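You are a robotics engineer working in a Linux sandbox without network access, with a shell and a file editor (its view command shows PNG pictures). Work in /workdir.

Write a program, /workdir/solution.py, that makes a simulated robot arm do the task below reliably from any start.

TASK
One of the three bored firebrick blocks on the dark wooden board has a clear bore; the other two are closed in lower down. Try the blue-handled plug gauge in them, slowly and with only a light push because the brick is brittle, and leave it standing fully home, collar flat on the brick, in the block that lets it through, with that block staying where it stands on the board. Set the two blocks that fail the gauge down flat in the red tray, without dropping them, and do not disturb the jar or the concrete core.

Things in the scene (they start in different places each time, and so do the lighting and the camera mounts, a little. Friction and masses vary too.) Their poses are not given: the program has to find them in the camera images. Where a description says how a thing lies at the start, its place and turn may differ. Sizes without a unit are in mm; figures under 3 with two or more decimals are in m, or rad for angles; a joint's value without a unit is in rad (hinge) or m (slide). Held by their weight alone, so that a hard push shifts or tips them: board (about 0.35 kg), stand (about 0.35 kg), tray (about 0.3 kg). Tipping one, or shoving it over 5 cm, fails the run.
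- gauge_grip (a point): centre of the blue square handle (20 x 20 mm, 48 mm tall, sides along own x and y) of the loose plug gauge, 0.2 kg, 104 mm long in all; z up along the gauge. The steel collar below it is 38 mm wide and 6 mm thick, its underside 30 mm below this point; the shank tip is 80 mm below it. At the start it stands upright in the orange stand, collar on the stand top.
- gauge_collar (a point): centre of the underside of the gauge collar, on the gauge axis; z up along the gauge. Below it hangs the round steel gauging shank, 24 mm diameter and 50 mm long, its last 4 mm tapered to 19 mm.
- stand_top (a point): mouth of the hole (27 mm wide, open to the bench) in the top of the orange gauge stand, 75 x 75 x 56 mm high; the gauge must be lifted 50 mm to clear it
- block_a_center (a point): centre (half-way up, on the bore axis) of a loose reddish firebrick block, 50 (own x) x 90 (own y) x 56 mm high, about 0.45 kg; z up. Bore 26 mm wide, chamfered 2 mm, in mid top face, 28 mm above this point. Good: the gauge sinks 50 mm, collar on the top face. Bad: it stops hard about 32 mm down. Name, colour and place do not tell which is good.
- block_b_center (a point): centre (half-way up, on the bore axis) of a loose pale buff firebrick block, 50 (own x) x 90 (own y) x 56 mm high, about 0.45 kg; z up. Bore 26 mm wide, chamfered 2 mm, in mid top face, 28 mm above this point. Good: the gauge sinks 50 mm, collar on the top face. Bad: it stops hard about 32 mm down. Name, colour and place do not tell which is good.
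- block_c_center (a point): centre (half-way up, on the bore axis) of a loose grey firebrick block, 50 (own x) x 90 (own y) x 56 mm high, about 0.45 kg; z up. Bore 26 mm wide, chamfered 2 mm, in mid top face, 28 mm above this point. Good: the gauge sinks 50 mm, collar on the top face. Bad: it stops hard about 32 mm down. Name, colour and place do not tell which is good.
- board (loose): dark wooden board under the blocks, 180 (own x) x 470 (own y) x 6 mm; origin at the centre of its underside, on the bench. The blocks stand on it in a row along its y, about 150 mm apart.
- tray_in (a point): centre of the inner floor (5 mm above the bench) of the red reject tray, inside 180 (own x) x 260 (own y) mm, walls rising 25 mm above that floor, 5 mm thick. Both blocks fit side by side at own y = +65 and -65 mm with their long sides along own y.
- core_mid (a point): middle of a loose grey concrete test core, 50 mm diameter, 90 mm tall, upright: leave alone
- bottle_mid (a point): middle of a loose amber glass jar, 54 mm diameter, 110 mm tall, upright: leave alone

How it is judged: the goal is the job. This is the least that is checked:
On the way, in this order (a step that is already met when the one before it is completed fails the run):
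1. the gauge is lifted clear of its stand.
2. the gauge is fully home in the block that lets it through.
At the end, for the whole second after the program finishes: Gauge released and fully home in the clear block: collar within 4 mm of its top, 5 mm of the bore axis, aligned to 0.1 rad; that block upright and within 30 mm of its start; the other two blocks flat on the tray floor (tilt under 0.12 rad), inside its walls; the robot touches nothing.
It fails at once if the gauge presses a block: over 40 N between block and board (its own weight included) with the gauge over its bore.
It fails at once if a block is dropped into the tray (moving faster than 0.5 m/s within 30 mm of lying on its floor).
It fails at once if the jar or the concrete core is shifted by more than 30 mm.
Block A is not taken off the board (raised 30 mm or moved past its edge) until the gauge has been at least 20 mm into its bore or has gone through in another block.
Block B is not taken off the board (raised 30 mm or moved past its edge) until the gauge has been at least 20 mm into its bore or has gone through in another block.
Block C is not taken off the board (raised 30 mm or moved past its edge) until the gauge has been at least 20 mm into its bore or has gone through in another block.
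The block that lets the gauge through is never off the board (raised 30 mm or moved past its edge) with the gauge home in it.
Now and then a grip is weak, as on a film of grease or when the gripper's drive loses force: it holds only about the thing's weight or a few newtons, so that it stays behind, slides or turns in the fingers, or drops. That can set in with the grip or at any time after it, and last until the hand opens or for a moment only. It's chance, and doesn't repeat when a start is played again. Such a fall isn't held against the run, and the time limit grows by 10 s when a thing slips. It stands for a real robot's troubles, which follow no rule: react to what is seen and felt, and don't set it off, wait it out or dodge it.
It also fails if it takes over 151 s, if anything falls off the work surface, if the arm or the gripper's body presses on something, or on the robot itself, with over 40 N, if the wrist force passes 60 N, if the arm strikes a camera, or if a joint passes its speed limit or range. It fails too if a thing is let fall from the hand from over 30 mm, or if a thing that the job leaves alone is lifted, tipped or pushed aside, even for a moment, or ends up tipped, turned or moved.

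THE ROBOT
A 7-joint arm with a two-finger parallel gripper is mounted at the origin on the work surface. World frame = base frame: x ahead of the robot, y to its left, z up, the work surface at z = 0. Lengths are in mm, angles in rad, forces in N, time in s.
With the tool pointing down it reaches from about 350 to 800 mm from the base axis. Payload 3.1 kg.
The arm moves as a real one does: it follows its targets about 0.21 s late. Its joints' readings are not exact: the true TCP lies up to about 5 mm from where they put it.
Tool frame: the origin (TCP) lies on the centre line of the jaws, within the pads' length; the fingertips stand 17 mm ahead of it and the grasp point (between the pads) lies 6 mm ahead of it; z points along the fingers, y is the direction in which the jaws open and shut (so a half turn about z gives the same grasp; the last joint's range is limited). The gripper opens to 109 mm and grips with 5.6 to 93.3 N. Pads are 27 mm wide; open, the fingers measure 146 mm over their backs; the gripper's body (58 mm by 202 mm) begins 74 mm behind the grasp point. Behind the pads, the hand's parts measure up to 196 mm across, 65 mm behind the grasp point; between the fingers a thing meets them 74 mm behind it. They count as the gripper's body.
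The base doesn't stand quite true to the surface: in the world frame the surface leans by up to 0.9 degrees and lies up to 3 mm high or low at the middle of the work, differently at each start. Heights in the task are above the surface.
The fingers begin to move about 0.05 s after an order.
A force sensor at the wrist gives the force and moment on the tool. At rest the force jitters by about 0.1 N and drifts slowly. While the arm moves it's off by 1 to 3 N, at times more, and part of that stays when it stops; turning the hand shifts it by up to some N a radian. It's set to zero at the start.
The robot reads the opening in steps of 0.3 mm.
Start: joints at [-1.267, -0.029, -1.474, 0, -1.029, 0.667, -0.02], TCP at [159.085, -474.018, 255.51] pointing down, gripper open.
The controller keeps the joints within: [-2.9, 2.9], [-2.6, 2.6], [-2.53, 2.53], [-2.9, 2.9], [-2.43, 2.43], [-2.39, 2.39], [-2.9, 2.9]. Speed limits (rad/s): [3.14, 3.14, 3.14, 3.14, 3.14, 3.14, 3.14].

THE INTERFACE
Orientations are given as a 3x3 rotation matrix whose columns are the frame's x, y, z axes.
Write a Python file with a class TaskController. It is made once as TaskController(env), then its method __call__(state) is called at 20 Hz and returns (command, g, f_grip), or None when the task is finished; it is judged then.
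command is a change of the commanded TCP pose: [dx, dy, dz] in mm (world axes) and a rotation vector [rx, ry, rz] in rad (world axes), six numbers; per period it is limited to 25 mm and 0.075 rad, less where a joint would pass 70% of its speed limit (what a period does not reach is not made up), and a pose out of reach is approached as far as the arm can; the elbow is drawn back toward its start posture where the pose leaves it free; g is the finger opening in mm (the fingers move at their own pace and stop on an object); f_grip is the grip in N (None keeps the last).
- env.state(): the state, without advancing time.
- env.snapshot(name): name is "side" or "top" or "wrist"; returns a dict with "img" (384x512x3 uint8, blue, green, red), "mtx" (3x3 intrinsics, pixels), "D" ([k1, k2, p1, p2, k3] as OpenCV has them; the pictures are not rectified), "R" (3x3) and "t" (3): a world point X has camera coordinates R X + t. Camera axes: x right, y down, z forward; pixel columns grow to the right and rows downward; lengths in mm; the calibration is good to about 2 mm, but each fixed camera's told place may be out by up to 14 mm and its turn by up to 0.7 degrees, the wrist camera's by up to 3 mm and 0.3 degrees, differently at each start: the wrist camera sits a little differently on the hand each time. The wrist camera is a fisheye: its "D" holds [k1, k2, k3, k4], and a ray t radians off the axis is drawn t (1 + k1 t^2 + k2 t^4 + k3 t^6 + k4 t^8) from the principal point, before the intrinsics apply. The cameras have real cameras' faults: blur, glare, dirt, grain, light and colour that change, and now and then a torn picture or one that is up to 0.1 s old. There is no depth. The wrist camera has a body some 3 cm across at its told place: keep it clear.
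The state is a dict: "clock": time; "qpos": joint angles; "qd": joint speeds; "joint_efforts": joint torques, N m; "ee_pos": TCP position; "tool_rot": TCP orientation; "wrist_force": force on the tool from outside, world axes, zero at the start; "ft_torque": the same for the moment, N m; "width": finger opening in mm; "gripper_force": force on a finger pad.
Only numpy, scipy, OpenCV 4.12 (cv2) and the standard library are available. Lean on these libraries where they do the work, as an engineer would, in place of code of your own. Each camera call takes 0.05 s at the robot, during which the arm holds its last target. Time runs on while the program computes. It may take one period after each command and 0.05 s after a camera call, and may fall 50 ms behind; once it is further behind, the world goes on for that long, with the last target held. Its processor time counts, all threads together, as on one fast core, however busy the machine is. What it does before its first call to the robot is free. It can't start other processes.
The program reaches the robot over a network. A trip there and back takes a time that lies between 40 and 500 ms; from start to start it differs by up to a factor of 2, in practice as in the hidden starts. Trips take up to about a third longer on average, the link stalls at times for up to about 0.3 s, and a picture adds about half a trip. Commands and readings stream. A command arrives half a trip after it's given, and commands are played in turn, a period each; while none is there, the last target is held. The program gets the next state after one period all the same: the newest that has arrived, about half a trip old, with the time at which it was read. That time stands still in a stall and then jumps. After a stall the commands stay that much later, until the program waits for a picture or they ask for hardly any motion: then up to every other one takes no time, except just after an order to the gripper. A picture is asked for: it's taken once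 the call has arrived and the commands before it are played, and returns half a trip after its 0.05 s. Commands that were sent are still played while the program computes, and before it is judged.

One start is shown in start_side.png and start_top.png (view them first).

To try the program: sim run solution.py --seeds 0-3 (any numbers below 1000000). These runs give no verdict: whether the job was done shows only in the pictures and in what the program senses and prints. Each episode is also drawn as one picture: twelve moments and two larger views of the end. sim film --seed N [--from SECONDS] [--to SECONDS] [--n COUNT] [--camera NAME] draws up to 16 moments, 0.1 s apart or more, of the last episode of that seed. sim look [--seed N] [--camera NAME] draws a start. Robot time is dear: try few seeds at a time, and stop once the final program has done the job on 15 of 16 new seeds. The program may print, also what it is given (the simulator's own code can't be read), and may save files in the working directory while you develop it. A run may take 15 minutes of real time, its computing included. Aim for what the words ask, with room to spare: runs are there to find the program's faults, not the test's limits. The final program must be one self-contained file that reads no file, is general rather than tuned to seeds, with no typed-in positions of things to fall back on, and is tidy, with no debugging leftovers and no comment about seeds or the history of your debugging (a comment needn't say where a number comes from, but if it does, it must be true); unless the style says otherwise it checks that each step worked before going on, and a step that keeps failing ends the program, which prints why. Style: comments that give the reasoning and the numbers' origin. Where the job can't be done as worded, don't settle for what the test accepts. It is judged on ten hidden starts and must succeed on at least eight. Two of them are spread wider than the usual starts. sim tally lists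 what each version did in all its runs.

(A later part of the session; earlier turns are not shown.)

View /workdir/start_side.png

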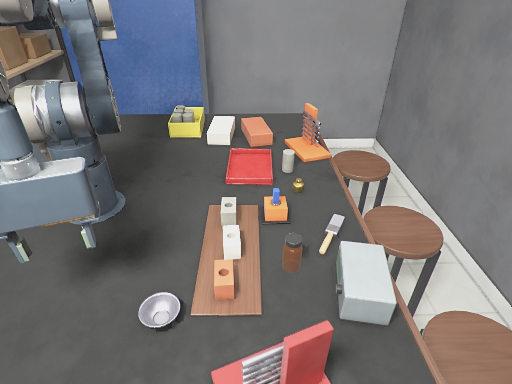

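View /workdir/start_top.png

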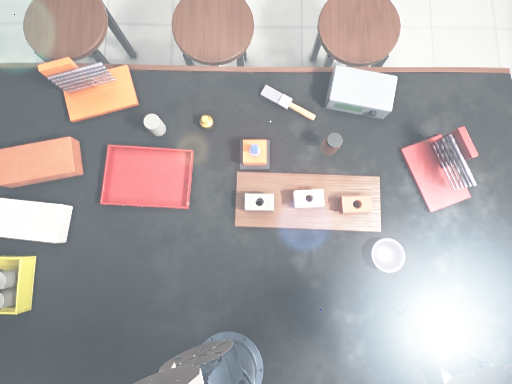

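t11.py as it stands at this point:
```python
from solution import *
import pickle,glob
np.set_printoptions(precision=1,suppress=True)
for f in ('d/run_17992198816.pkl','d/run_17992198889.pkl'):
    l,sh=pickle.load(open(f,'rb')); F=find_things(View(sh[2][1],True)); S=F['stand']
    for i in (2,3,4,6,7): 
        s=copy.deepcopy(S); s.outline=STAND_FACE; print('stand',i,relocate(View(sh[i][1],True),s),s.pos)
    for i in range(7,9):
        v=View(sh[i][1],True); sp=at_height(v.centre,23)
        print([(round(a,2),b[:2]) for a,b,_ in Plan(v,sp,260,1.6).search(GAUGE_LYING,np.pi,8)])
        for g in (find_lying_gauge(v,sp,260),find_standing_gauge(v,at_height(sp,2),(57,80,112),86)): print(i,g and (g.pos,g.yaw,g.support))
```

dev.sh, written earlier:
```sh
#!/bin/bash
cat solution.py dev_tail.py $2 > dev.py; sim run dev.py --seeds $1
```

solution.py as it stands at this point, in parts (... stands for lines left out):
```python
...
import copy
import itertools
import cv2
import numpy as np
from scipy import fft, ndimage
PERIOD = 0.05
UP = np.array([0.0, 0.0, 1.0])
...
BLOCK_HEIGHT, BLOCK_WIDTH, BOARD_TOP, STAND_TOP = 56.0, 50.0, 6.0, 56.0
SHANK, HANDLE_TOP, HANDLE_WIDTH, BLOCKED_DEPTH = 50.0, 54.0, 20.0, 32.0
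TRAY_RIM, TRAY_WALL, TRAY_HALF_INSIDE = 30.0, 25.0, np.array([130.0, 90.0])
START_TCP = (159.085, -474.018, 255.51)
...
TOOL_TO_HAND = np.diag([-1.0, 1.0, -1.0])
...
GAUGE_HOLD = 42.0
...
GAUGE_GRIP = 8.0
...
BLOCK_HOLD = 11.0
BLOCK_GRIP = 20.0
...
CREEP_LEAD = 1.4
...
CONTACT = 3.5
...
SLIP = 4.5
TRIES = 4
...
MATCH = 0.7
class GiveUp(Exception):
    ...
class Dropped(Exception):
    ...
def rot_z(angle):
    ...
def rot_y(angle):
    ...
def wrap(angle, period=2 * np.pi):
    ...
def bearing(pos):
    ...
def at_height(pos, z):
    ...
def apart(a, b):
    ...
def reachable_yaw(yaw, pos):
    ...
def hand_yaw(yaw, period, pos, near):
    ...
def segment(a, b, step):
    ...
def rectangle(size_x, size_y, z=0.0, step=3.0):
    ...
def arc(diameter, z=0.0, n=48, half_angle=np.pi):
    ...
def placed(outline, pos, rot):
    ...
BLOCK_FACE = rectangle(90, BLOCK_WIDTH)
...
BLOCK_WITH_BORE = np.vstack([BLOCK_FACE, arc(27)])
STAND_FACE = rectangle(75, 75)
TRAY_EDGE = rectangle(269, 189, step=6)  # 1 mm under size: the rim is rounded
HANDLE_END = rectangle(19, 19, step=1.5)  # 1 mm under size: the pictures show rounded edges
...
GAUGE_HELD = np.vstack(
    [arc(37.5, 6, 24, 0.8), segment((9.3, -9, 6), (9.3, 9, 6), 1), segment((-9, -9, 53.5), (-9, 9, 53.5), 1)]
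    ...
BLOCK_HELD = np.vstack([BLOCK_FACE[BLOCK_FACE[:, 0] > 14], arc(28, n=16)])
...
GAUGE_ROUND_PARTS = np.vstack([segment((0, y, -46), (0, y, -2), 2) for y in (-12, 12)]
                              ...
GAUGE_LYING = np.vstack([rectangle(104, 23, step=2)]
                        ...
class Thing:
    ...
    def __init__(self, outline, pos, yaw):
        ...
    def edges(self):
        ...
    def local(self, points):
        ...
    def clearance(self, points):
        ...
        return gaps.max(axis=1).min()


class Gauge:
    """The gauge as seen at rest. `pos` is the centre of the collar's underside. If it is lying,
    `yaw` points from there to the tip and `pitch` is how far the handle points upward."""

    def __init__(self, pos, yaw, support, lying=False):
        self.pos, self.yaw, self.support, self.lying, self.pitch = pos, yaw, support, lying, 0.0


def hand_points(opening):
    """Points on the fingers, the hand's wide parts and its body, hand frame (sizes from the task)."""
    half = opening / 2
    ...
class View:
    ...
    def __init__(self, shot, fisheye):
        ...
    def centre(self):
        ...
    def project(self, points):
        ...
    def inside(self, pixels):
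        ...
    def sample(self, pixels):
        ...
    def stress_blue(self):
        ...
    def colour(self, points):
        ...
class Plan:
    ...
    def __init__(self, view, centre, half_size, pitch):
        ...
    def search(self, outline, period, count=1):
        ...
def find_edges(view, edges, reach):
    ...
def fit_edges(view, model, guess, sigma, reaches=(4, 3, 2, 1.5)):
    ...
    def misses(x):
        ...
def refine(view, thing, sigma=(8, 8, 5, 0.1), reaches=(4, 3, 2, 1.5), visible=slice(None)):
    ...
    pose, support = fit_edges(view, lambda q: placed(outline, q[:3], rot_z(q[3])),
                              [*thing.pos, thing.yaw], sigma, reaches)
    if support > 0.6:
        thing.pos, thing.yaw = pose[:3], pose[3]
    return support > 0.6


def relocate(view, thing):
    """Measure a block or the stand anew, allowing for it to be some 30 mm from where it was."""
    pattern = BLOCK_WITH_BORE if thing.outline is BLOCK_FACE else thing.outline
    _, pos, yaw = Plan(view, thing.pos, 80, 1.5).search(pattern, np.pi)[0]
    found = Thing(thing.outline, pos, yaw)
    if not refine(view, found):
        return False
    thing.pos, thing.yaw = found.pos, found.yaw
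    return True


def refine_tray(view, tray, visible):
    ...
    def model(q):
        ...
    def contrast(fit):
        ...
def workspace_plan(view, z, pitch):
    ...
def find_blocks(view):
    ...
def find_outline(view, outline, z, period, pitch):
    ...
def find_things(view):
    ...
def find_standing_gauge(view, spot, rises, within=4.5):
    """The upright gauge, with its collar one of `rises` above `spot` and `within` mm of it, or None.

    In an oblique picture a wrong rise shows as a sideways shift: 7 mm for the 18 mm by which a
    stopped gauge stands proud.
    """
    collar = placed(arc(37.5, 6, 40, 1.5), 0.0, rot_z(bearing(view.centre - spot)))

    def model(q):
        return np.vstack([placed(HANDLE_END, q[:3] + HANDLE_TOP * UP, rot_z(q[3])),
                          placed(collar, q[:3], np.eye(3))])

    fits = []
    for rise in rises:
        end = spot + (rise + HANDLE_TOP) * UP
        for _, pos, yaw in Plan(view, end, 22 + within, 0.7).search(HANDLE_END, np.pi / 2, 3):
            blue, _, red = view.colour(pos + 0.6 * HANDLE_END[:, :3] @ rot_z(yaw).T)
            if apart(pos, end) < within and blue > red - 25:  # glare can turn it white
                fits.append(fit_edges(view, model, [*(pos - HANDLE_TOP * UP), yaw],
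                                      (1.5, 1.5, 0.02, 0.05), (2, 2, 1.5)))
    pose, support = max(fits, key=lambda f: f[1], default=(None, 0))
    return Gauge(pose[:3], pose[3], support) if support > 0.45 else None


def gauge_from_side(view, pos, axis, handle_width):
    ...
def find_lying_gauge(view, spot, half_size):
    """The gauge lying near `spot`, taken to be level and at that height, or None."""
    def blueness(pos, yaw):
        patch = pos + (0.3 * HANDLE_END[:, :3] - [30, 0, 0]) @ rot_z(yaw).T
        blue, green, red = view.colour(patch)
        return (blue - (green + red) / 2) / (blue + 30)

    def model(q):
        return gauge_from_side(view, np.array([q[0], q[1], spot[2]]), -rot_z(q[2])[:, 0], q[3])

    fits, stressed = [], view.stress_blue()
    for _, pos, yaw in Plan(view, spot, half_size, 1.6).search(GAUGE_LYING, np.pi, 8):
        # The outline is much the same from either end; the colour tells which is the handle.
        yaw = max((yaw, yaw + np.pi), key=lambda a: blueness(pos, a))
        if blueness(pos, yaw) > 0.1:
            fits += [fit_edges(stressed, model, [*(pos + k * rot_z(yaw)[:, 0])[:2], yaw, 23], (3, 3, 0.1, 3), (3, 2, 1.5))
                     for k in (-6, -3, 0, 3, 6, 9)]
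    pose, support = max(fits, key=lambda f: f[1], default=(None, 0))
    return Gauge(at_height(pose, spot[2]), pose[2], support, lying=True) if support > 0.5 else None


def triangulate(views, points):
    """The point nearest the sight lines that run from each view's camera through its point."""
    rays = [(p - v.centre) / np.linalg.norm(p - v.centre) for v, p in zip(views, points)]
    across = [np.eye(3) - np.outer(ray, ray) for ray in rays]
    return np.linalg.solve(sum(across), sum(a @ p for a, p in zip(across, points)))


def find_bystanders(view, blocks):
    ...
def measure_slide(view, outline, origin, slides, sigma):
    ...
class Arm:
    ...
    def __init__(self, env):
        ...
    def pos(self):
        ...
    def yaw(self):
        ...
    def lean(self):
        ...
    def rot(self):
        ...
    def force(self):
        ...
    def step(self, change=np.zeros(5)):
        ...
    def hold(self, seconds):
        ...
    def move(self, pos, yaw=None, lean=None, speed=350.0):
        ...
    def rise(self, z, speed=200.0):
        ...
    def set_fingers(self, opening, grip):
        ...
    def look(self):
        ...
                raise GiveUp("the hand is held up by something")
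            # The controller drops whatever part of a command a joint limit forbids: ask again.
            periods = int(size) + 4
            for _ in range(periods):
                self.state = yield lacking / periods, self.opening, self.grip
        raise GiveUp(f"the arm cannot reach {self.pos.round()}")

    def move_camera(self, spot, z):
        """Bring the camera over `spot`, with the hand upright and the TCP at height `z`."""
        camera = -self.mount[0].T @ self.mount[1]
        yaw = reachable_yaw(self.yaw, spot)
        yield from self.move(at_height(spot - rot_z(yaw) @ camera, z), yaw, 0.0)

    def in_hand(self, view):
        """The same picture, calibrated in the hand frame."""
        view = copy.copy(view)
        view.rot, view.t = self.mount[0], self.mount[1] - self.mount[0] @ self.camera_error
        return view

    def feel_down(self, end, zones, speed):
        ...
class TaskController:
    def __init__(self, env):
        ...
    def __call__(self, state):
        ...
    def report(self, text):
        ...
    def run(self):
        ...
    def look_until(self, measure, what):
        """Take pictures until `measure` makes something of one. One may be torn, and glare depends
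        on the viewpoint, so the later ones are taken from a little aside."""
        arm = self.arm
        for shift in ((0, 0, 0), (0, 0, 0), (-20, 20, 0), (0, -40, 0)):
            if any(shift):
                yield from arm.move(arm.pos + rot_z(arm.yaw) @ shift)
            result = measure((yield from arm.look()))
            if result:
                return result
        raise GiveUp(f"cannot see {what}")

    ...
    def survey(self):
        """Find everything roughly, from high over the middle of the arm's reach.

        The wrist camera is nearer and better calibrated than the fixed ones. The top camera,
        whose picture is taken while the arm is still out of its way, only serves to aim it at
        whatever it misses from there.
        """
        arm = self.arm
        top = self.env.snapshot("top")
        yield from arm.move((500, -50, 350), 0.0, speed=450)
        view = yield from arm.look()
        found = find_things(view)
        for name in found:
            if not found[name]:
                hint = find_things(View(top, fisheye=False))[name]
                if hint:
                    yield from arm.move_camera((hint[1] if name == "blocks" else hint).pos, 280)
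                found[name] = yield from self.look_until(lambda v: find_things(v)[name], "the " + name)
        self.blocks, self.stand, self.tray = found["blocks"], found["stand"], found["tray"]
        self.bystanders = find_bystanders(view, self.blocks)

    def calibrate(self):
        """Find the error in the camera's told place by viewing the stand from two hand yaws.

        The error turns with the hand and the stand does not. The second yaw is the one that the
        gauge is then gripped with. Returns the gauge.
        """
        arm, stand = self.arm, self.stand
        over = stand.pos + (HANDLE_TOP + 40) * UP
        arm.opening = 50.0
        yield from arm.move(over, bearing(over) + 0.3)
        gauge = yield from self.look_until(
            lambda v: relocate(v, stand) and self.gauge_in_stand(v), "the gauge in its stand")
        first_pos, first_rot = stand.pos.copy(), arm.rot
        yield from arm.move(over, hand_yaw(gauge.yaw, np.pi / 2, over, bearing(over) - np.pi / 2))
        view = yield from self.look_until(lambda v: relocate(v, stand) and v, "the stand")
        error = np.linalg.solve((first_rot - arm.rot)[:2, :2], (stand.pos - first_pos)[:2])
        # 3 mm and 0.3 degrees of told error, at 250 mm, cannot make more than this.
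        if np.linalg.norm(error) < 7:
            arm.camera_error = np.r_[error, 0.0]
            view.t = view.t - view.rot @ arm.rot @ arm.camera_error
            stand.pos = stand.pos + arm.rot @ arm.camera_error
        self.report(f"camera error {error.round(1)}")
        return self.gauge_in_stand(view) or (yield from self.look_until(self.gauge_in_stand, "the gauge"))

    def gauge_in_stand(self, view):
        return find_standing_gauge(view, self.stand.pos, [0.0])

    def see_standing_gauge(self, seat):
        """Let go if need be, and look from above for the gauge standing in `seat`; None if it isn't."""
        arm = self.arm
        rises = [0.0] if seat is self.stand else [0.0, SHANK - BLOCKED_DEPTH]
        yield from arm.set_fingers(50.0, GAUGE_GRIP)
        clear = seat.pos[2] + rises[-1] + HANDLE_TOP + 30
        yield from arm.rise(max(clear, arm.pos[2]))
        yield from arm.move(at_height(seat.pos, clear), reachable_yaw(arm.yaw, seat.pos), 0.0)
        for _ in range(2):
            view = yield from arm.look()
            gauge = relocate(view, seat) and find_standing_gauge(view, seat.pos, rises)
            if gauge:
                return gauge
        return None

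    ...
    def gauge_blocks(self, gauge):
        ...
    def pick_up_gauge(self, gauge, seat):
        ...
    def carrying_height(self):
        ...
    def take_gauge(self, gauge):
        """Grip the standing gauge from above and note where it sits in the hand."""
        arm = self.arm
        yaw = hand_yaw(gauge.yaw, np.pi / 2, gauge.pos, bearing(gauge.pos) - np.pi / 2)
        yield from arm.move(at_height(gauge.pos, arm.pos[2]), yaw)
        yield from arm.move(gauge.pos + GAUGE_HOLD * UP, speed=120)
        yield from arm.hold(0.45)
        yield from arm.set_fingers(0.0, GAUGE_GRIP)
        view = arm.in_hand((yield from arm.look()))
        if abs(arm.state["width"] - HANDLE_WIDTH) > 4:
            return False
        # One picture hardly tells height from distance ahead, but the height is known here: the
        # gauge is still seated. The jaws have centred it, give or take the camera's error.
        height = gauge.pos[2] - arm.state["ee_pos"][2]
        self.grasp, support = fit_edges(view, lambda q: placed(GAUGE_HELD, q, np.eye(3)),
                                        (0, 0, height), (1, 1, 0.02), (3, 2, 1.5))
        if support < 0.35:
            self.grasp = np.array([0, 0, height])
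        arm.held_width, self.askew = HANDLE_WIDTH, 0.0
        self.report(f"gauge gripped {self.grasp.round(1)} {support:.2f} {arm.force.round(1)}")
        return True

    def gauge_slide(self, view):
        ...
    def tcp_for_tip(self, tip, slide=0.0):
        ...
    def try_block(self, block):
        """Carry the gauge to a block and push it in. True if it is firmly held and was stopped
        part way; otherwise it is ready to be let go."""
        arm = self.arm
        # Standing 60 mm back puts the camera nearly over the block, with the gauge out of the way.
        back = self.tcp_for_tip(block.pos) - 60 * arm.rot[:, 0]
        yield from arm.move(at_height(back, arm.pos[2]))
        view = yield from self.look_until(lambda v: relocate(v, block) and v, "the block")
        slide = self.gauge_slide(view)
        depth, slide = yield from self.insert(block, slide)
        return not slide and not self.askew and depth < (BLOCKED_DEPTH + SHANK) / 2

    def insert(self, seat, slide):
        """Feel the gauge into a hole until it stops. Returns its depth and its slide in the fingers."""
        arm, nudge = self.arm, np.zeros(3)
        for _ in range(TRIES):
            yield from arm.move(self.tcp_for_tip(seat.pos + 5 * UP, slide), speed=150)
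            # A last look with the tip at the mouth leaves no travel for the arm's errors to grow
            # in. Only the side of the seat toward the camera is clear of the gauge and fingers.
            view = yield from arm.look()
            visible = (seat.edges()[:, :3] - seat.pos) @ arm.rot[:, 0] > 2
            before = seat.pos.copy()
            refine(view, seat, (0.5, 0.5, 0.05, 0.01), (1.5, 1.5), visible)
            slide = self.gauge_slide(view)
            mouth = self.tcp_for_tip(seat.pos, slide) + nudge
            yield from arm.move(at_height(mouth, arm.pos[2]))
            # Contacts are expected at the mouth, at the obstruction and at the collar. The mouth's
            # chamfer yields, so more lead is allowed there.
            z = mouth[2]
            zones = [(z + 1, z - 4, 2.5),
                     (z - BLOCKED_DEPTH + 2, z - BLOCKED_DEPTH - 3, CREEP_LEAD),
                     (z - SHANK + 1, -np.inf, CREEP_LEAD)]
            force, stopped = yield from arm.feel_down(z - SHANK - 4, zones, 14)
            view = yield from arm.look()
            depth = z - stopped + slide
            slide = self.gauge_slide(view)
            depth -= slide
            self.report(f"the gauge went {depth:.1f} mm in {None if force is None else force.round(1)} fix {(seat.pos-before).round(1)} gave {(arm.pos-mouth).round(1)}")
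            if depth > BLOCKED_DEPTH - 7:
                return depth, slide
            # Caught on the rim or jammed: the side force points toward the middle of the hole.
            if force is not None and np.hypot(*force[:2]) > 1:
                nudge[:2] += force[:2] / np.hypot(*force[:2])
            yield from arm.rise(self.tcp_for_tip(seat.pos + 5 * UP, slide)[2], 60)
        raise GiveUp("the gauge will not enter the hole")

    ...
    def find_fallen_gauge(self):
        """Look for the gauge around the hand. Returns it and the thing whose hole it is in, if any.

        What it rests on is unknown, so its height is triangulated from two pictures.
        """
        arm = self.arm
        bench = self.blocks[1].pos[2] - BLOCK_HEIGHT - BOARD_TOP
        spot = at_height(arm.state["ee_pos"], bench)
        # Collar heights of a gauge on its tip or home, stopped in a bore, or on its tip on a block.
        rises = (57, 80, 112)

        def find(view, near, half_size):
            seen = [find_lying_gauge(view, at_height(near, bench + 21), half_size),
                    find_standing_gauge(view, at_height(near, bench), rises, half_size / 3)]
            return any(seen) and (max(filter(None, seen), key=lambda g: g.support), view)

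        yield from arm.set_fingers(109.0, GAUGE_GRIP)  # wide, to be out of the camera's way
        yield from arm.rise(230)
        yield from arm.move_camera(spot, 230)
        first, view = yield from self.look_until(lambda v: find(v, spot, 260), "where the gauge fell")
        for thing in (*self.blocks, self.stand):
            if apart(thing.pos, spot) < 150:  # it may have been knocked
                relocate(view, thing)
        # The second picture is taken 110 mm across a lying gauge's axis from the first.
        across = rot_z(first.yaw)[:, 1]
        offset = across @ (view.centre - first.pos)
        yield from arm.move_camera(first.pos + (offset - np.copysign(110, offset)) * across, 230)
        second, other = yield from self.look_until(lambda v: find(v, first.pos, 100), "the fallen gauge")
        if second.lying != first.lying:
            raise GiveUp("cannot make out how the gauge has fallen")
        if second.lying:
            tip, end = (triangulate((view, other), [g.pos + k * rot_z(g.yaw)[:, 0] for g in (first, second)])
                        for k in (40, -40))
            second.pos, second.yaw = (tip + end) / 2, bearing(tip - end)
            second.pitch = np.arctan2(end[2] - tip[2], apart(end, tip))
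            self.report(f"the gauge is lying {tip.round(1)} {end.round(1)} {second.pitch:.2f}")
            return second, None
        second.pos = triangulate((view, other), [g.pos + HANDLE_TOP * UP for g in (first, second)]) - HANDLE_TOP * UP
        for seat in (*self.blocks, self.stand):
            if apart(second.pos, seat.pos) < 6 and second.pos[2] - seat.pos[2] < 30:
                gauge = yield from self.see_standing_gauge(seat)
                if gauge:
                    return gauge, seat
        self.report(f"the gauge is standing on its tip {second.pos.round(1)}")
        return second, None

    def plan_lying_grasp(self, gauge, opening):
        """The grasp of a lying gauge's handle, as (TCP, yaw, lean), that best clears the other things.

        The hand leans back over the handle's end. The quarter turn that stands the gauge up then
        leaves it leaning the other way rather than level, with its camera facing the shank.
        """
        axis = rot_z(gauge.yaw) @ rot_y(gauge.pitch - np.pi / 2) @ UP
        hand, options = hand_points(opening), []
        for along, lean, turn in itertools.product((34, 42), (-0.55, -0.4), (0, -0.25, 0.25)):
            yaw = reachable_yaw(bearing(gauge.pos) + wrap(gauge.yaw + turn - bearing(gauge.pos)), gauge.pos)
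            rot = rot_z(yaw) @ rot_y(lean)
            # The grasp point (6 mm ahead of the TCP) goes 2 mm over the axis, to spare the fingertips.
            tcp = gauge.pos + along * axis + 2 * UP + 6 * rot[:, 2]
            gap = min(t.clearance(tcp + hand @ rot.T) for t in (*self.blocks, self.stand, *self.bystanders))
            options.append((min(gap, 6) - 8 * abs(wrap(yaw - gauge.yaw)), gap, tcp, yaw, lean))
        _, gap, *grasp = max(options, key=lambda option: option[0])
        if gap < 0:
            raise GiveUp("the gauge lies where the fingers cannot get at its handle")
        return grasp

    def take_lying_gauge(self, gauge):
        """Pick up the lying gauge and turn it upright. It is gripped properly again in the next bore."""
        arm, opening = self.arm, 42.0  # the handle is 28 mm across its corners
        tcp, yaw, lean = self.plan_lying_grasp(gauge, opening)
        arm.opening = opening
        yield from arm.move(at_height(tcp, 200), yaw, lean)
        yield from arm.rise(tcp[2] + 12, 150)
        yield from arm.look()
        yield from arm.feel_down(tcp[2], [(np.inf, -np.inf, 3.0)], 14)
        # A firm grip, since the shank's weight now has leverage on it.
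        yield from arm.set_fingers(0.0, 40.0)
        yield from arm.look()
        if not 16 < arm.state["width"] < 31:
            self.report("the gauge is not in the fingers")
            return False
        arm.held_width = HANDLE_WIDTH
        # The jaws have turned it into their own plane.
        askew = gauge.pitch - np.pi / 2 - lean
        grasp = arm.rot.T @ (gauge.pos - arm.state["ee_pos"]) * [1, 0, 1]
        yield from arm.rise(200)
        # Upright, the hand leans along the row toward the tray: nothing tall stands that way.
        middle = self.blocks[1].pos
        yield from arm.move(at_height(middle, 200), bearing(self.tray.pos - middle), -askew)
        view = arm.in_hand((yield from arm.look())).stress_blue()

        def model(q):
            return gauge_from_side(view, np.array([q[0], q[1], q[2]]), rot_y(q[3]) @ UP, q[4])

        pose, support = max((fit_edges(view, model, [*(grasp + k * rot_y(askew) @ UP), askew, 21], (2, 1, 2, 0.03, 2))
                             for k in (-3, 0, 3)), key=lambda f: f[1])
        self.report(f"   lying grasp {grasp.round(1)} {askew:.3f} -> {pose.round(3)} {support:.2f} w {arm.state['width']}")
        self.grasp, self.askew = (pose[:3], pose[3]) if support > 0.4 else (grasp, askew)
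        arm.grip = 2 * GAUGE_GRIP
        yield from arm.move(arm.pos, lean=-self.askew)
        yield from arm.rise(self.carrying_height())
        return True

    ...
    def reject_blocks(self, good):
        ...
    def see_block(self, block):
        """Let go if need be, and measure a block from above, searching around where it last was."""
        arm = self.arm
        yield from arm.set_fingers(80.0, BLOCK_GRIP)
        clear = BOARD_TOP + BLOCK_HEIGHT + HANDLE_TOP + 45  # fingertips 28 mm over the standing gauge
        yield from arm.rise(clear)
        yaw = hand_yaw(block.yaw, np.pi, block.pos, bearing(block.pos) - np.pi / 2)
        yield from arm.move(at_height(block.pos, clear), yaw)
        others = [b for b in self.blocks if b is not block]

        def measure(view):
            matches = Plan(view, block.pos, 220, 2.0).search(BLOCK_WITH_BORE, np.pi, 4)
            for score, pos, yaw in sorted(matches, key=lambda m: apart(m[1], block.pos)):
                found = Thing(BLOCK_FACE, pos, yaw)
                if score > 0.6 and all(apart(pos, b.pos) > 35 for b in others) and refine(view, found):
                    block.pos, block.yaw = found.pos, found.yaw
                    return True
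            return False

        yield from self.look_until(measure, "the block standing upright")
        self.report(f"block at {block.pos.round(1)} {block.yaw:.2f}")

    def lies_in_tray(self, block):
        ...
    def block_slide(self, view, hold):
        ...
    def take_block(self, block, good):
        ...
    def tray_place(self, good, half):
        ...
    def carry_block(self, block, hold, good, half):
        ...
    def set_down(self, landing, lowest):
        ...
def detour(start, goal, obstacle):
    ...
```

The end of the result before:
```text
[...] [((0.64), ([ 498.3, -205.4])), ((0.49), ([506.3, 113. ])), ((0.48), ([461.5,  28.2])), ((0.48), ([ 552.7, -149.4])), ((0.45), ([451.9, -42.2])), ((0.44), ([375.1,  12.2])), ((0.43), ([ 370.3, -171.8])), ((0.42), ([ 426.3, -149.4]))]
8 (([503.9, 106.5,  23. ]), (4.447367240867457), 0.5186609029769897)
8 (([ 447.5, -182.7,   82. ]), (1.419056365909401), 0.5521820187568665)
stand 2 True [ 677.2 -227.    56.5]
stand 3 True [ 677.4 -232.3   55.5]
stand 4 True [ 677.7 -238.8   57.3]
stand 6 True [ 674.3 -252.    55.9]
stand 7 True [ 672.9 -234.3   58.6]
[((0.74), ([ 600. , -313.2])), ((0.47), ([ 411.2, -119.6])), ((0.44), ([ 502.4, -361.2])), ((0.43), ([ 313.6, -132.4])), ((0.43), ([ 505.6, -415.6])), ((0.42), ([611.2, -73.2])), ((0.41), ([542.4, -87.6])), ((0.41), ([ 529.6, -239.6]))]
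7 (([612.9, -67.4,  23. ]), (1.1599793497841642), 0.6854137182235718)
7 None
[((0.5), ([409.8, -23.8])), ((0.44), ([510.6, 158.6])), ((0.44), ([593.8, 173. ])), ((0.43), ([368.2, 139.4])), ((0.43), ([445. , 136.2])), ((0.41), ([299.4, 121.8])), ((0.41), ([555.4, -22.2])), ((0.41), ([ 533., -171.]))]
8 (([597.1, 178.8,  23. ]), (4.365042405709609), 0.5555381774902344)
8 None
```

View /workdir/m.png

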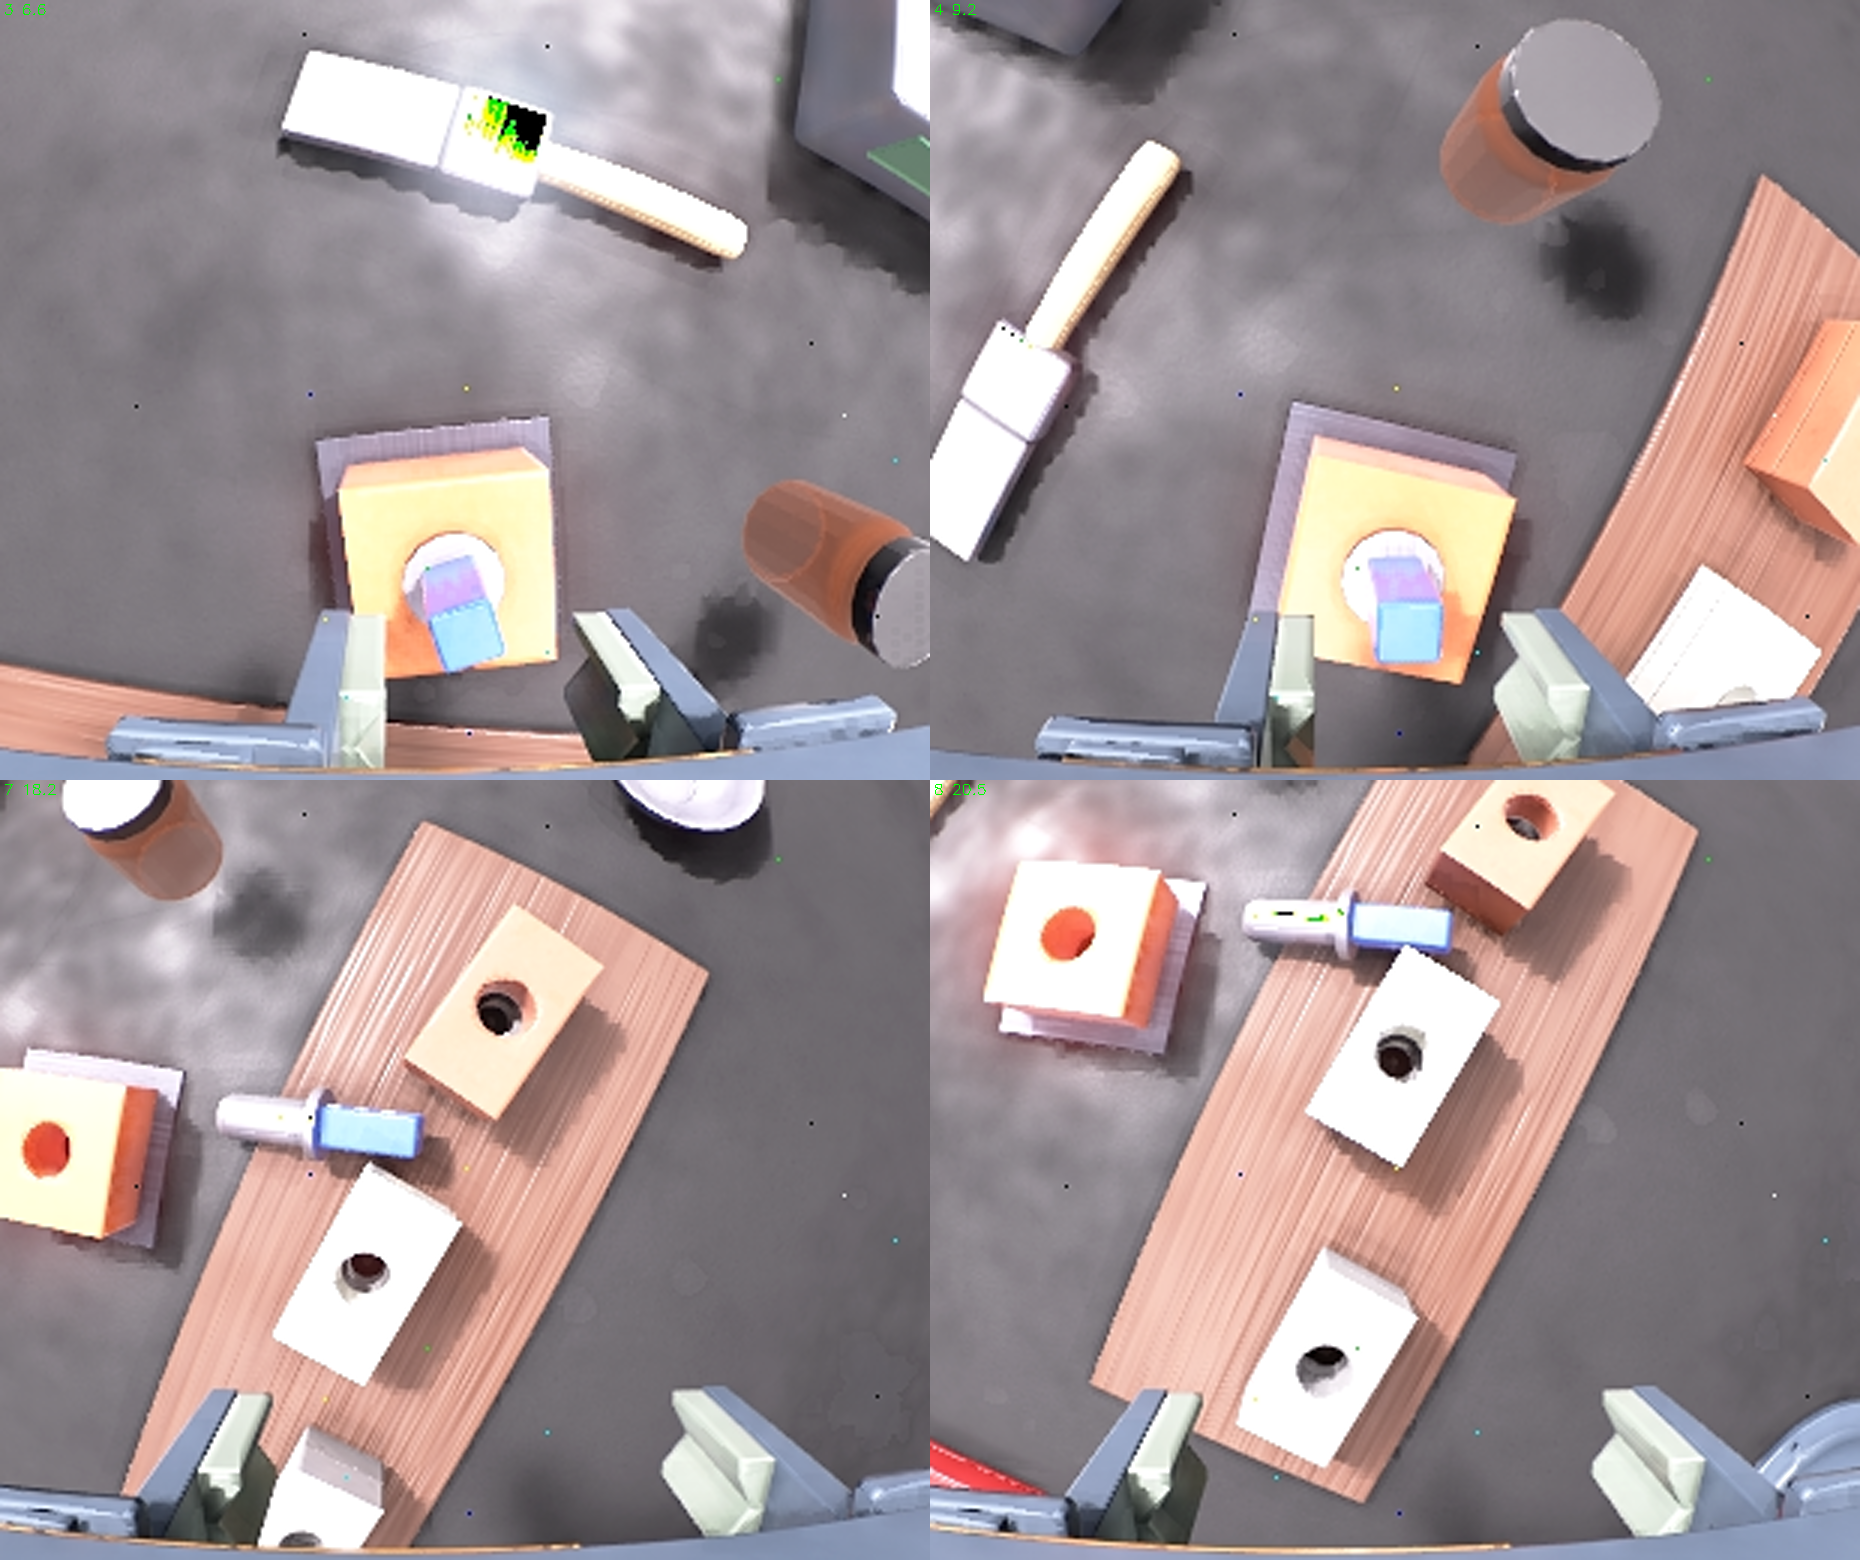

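```bash
cd /workdir; python3 - <<'E'
exec(open('ed.py').read())
between("    fits, stressed = [], view.stress_blue()","def triangulate(",'''    stressed = view.stress_blue()
    for score, pos, yaw in Plan(view, spot, half_size, 1.6).search(GAUGE_LYING, np.pi, 6):
        # The outline is much the same from either end; the colour tells which is the handle.
        yaw = max((yaw, yaw + np.pi), key=lambda a: blueness(pos, a))
        if score > 0.53 and blueness(pos, yaw) > 0.06 + max(blueness(pos, yaw + np.pi), 0):
            fits = [fit_edges(stressed, model, [*(pos + k * rot_z(yaw)[:, 0])[:2], yaw, 23], (3, 3, 0.1, 3), (3, 2, 1.5))
                    for k in (-3, 0, 3, 6)]
            pose, _ = max(fits, key=lambda f: f[1])
            return Gauge(at_height(pose, spot[2]), pose[2], lying=True)
    return None


''')
rep("Gauge(pose[:3], pose[3], support) if","Gauge(pose[:3], pose[3]) if")
rep('''    def __init__(self, pos, yaw, support, lying=False):
        self.pos, self.yaw, self.support, self.lying, self.pitch = pos, yaw, support, lying, 0.0''','''    def __init__(self, pos, yaw, lying=False):
        self.pos, self.yaw, self.lying, self.pitch = pos, yaw, lying, 0.0''')
between("        def find(view, near, half_size):","        yield from arm.set_fingers(109",'''        def lying(view, near, half_size):
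            return find_lying_gauge(view, at_height(near, bench + 21), half_size)

        def standing(view, near, half_size):
            return find_standing_gauge(view, at_height(near, bench), rises, half_size / 3)

''')
rep('''        first, view = yield from self.look_until(lambda v: find(v, spot, 260), "where the gauge fell")
''','''        first, view = yield from self.look_until(
            lambda v: lying(v, spot, 260) or standing(v, spot, 260), "where the gauge fell")
''')
rep('''        second, other = yield from self.look_until(lambda v: find(v, first.pos, 100), "the fallen gauge")
        if second.lying != first.lying:
            raise GiveUp("cannot make out how the gauge has fallen")
''','''        find = lying if first.lying else standing
        second, other = yield from self.look_until(lambda v: find(v, first.pos, 100), "the fallen gauge")
''')
# look_until returns the view too
rep('''            result = measure((yield from arm.look()))
            if result:
                return result
''','''            view = yield from arm.look()
            result = measure(view)
            if result:
                return result, view
''')
rep('''on the viewpoint, so the later ones are taken from a little aside."""''','''on the viewpoint, so the later ones are taken from a little aside. Returns result and picture."""''')
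rep("found[name] = yield from","found[name], _ = yield from")
rep('''view = yield from self.look_until(lambda v: relocate(v, block) and v, "the block")''','''_, view = yield from self.look_until(lambda v: relocate(v, block), "the block")''')
between("    def calibrate(","    def see_standing_gauge(",'''    def calibrate(self):
        """Find the error in the camera's told place by viewing the stand from two hand yaws.

        The error turns with the hand and the stand does not. Both views are from straight above,
        where no side face can be taken for the top. The second yaw is the one that the gauge is
        then gripped with. Returns the gauge.
        """
        arm, stand = self.arm, self.stand
        height = stand.pos[2] + HANDLE_TOP + 40

        def measure(view):
            return relocate(view, stand) and find_standing_gauge(view, stand.pos, [0.0])

        arm.opening = 50.0
        yield from arm.move_camera(stand.pos, height, bearing(stand.pos) + 0.3)
        gauge, _ = yield from self.look_until(measure, "the gauge in its stand")
        first_pos, first_rot = stand.pos, arm.rot
        yield from arm.move_camera(stand.pos, height, self.gauge_yaw(gauge))
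        gauge, _ = yield from self.look_until(measure, "the gauge in its stand")
        error = np.linalg.solve((first_rot - arm.rot)[:2, :2], (stand.pos - first_pos)[:2])
        # The told errors of the camera and of the joints could not make more than this.
        if np.linalg.norm(error) < 8:
            arm.camera_error = np.r_[error, 0.0]
        correction = arm.rot @ arm.camera_error + (first_pos[2] - stand.pos[2]) / 2 * UP
        self.report(f"camera error {error.round(1)} dz {correction[2]*2:.1f} off {(gauge.pos-stand.pos).round(1)}")
        stand.pos, gauge.pos = stand.pos + correction, gauge.pos + correction
        return gauge

    @staticmethod
    def gauge_yaw(gauge):
        """The grasp of the square handle nearest to that of the blocks."""
        return hand_yaw(gauge.yaw, np.pi / 2, gauge.pos, bearing(gauge.pos) - np.pi / 2)

''')
rep('''        yaw = hand_yaw(gauge.yaw, np.pi / 2, gauge.pos, bearing(gauge.pos) - np.pi / 2)
        yield from arm.move(at_height(gauge.pos, arm.pos[2]), yaw)
''','''        # Keep the hand's yaw if it suits the handle: the gauge was measured with it.
        yaw = hand_yaw(gauge.yaw, np.pi / 2, gauge.pos, arm.yaw)
        if abs(yaw - self.gauge_yaw(gauge)) > 2 or abs(yaw - arm.yaw) > 0.1:
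            yaw = self.gauge_yaw(gauge)
        arm.opening = 50.0
        yield from arm.move(at_height(gauge.pos, arm.pos[2]), yaw)
''')
between("    def move_camera(","    def in_hand(",'''    def move_camera(self, spot, z, yaw=None):
        """Bring the camera over `spot`, with the hand upright and the TCP at height `z`."""
        camera = -self.mount[0].T @ self.mount[1]
        yaw = reachable_yaw(self.yaw if yaw is None else yaw, spot)
        yield from self.move(at_height(spot - rot_z(yaw) @ camera, z), yaw, 0.0)

''')
rep('''def relocate(view, thing):
    """Measure a block or the stand anew, allowing for it to be some 30 mm from where it was."""''','''def relocate(view, thing, oblique=False):
    """Measure a block or the stand anew, allowing for it to be some 30 mm from where it was.

    Its height follows from its apparent size. In an oblique picture a side face may add to that,
    so there the known height is kept and edges are sought only close by.
    """''')
rep("    if not refine(view, found):\n        return False","    if not (refine(view, found, (3, 3, 0.05, 0.05), (2, 1.5, 1.5)) if oblique else refine(view, found)):\n        return False")
rep("gauge = relocate(view, seat) and","gauge = relocate(view, seat, oblique=True) and")
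rep("                relocate(view, thing)\n","                relocate(view, thing, oblique=True)\n")
rep('''    collar = placed(arc(37.5, 6, 40, 1.5), 0.0, rot_z(bearing(view.centre - spot)))''','''    # The handle hides the back of the collar, except from straight above.
    seen = np.pi if apart(view.centre, spot) < 20 else 1.5
    collar = placed(arc(37.5, 6, 40, seen), 0.0, rot_z(bearing(view.centre - spot)))''')
rep('''        # Standing 60 mm back puts the camera nearly over the block, with the gauge out of the way.
        back = self.tcp_for_tip(block.pos) - 60 * arm.rot[:, 0]''','''        # Standing back puts the camera nearly over the block, with the gauge out of the way.
        back = self.tcp_for_tip(block.pos) - arm.rot @ [65, 15, 0]''')
s=s.replace("seat.pos + 5 * UP","seat.pos + 6 * UP")
rep("(z - BLOCKED_DEPTH + 2, z - BLOCKED_DEPTH - 3, CREEP_LEAD)","(z - BLOCKED_DEPTH + 2.5, z - BLOCKED_DEPTH - 2.5, CREEP_LEAD)")
rep("(z - SHANK + 1, -np.inf","(z - SHANK + 2, -np.inf")
rep("        yield from arm.move(at_height(block.pos, clear), yaw)\n","        yield from arm.move_camera(block.pos, clear, yaw)\n")
rep("for along, lean, turn in itertools.product((34, 42), (-0.55, -0.4), (0, -0.25, 0.25)):","for along, lean, turn in itertools.product((34, 42, 27), (-0.55, -0.4), (0, -0.25, 0.25)):")
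rep("arm, opening = self.arm, 42.0","arm, opening = self.arm, 38.0")
rep("        if gap < 0:\n","        if gap < -2:  # the hand's outline is drawn generously, and the descent is felt\n")
save()
E
python3 t11.py| sed 's/np.float..//g;s/array//g;' 2>&1 | tail -3; sed -i 's/,g.support//' t11.py; python3 t11.py | grep -v "^\[" ; ./dev.sh 24-25 h.py | grep -v "   slide"
```

```text
stand 6 True [ 617.6 -155.1   62.5]
stand 7 True [ 615.4 -147.    62.3]
[((0.67), ([ 499.2, -203.2])), ((0.5), ([ 553.6, -156.8])), ((0.48), ([ 414.4, -292.8])), ((0.47), ([502.4,   3.2])), ((0.47), ([ 500.8, -323.2])), ((0.45), ([ 355.2, -316.8])), ((0.43), ([459.2, -35.2])), ((0.43), ([ 488., -280.]))]
stand 2 True [ 616.2 -147.8   61.8]
stand 3 True [ 617.  -149.9   62.3]
stand 4 True [ 617.5 -150.    63.8]
stand 6 True [ 617.6 -155.1   62.5]
stand 7 True [ 615.4 -147.    62.3]
7 (array([ 500.9, -201.2,   23. ]), np.float64(0.27072707690164577))
7 (array([ 461. , -215.1,   59. ]), np.float64(0.29115643237165423))
8 None
8 (array([ 477.7, -184.7,   59. ]), np.float64(0.31455069134352825))
stand 2 True [ 677.2 -227.    56.5]
stand 3 True [ 677.4 -232.3   55.5]
stand 4 True [ 677.7 -238.8   57.3]
stand 6 True [ 674.3 -252.    55.9]
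stand 7 True [ 672.9 -234.3   58.6]
7 None
7 None
8 None
8 None
seed 24: ran (59.19 s, 0.47 s of it while the program computed)
  peaks (forces smoothed over 0.04 s; joint_speed as a share of its limit): {'wrist_N': 7.03, 'joint_speed': 0.54}
  printed:
       9.6 s  camera error [-3.8 -3.6] dz 0.6 off [-0.5 -0.8  0. ]
      12.9 s  gauge gripped [  0.   -1.1 -42.2] 0.78 [-0.  -0.2  2.8]
    DROP [ 591.12780173 -252.51553398  182.21908014]
      16.5 s  the gauge has left the fingers
      21.1 s  the gauge is lying [ 581.9 -264.1    9.8] [ 548.8 -336.9   28.2] 0.23
      35.8 s     lying grasp [ 20.2  -0.  -23.2] -0.944 -> [ 23.2    -1.731 -24.295  -0.99   18.85 ] 0.43 w 21.597
      43.2 s  the gauge went 0.9 mm in [-0.5  0.7  4.6] fix [-0.3  0.1  0. ] gave [ 0.   0.  -0.1]
      47.9 s  the gauge went 1.1 mm in [-0.4  0.3  6.5] fix [-0.2  0.   0. ] gave [ 0.   0.  -0.3]
      52.6 s  the gauge went 1.1 mm in [-0.4  0.5  4.9] fix [-0.1  0.1  0. ] gave [ 0.   0.  -0.3]
      57.3 s  the gauge went 1.1 mm in [-0.3  0.3  4.8] fix [-0.1  0.   0. ] gave [ 0.   0.  -0.3]
      57.5 s  giving up: the gauge will not enter the hole
    d/run_17992200975.pkl
seed 25: ran (22.34 s, 0.5 s of it while the program computed)
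  peaks (forces smoothed over 0.04 s; joint_speed as a share of its limit): {'wrist_N': 3.96, 'joint_speed': 0.45}
  printed:
       9.3 s  camera error [-0.2 -3.4] dz 0.8 off [ 0.6 -0.4 -0. ]
      12.6 s  gauge gripped [ -0.3  -1.1 -42.2] 0.82 [-0.1  0.3  3.3]
    DROP [ 587.63017895 -268.57974498  182.22717067]
      16.1 s  the gauge has left the fingers
      20.8 s  the gauge is lying [ 570.4 -315.2   17.3] [ 632.6 -364.7   22.7] 0.07
      20.8 s  giving up: the gauge lies where the fingers cannot get at its handle
    d/run_17992200380.pkl
seed 24 drawn, picture: /workdir/pics/film_24_24.png
seed 25 drawn, picture: /workdir/pics/film_24_25.png
2 run
Traceback (most recent call last):
  File "/workdir/t11.py", line 11, in <module>
    for g in (find_lying_gauge(v,sp,260),find_standing_gauge(v,at_height(sp,2),(57,80,112),86)): print(i,g and (g.pos,g.yaw,g.support))
                                                                                                                            ^^^^^^^^^
AttributeError: 'Gauge' object has no attribute 'support'
```

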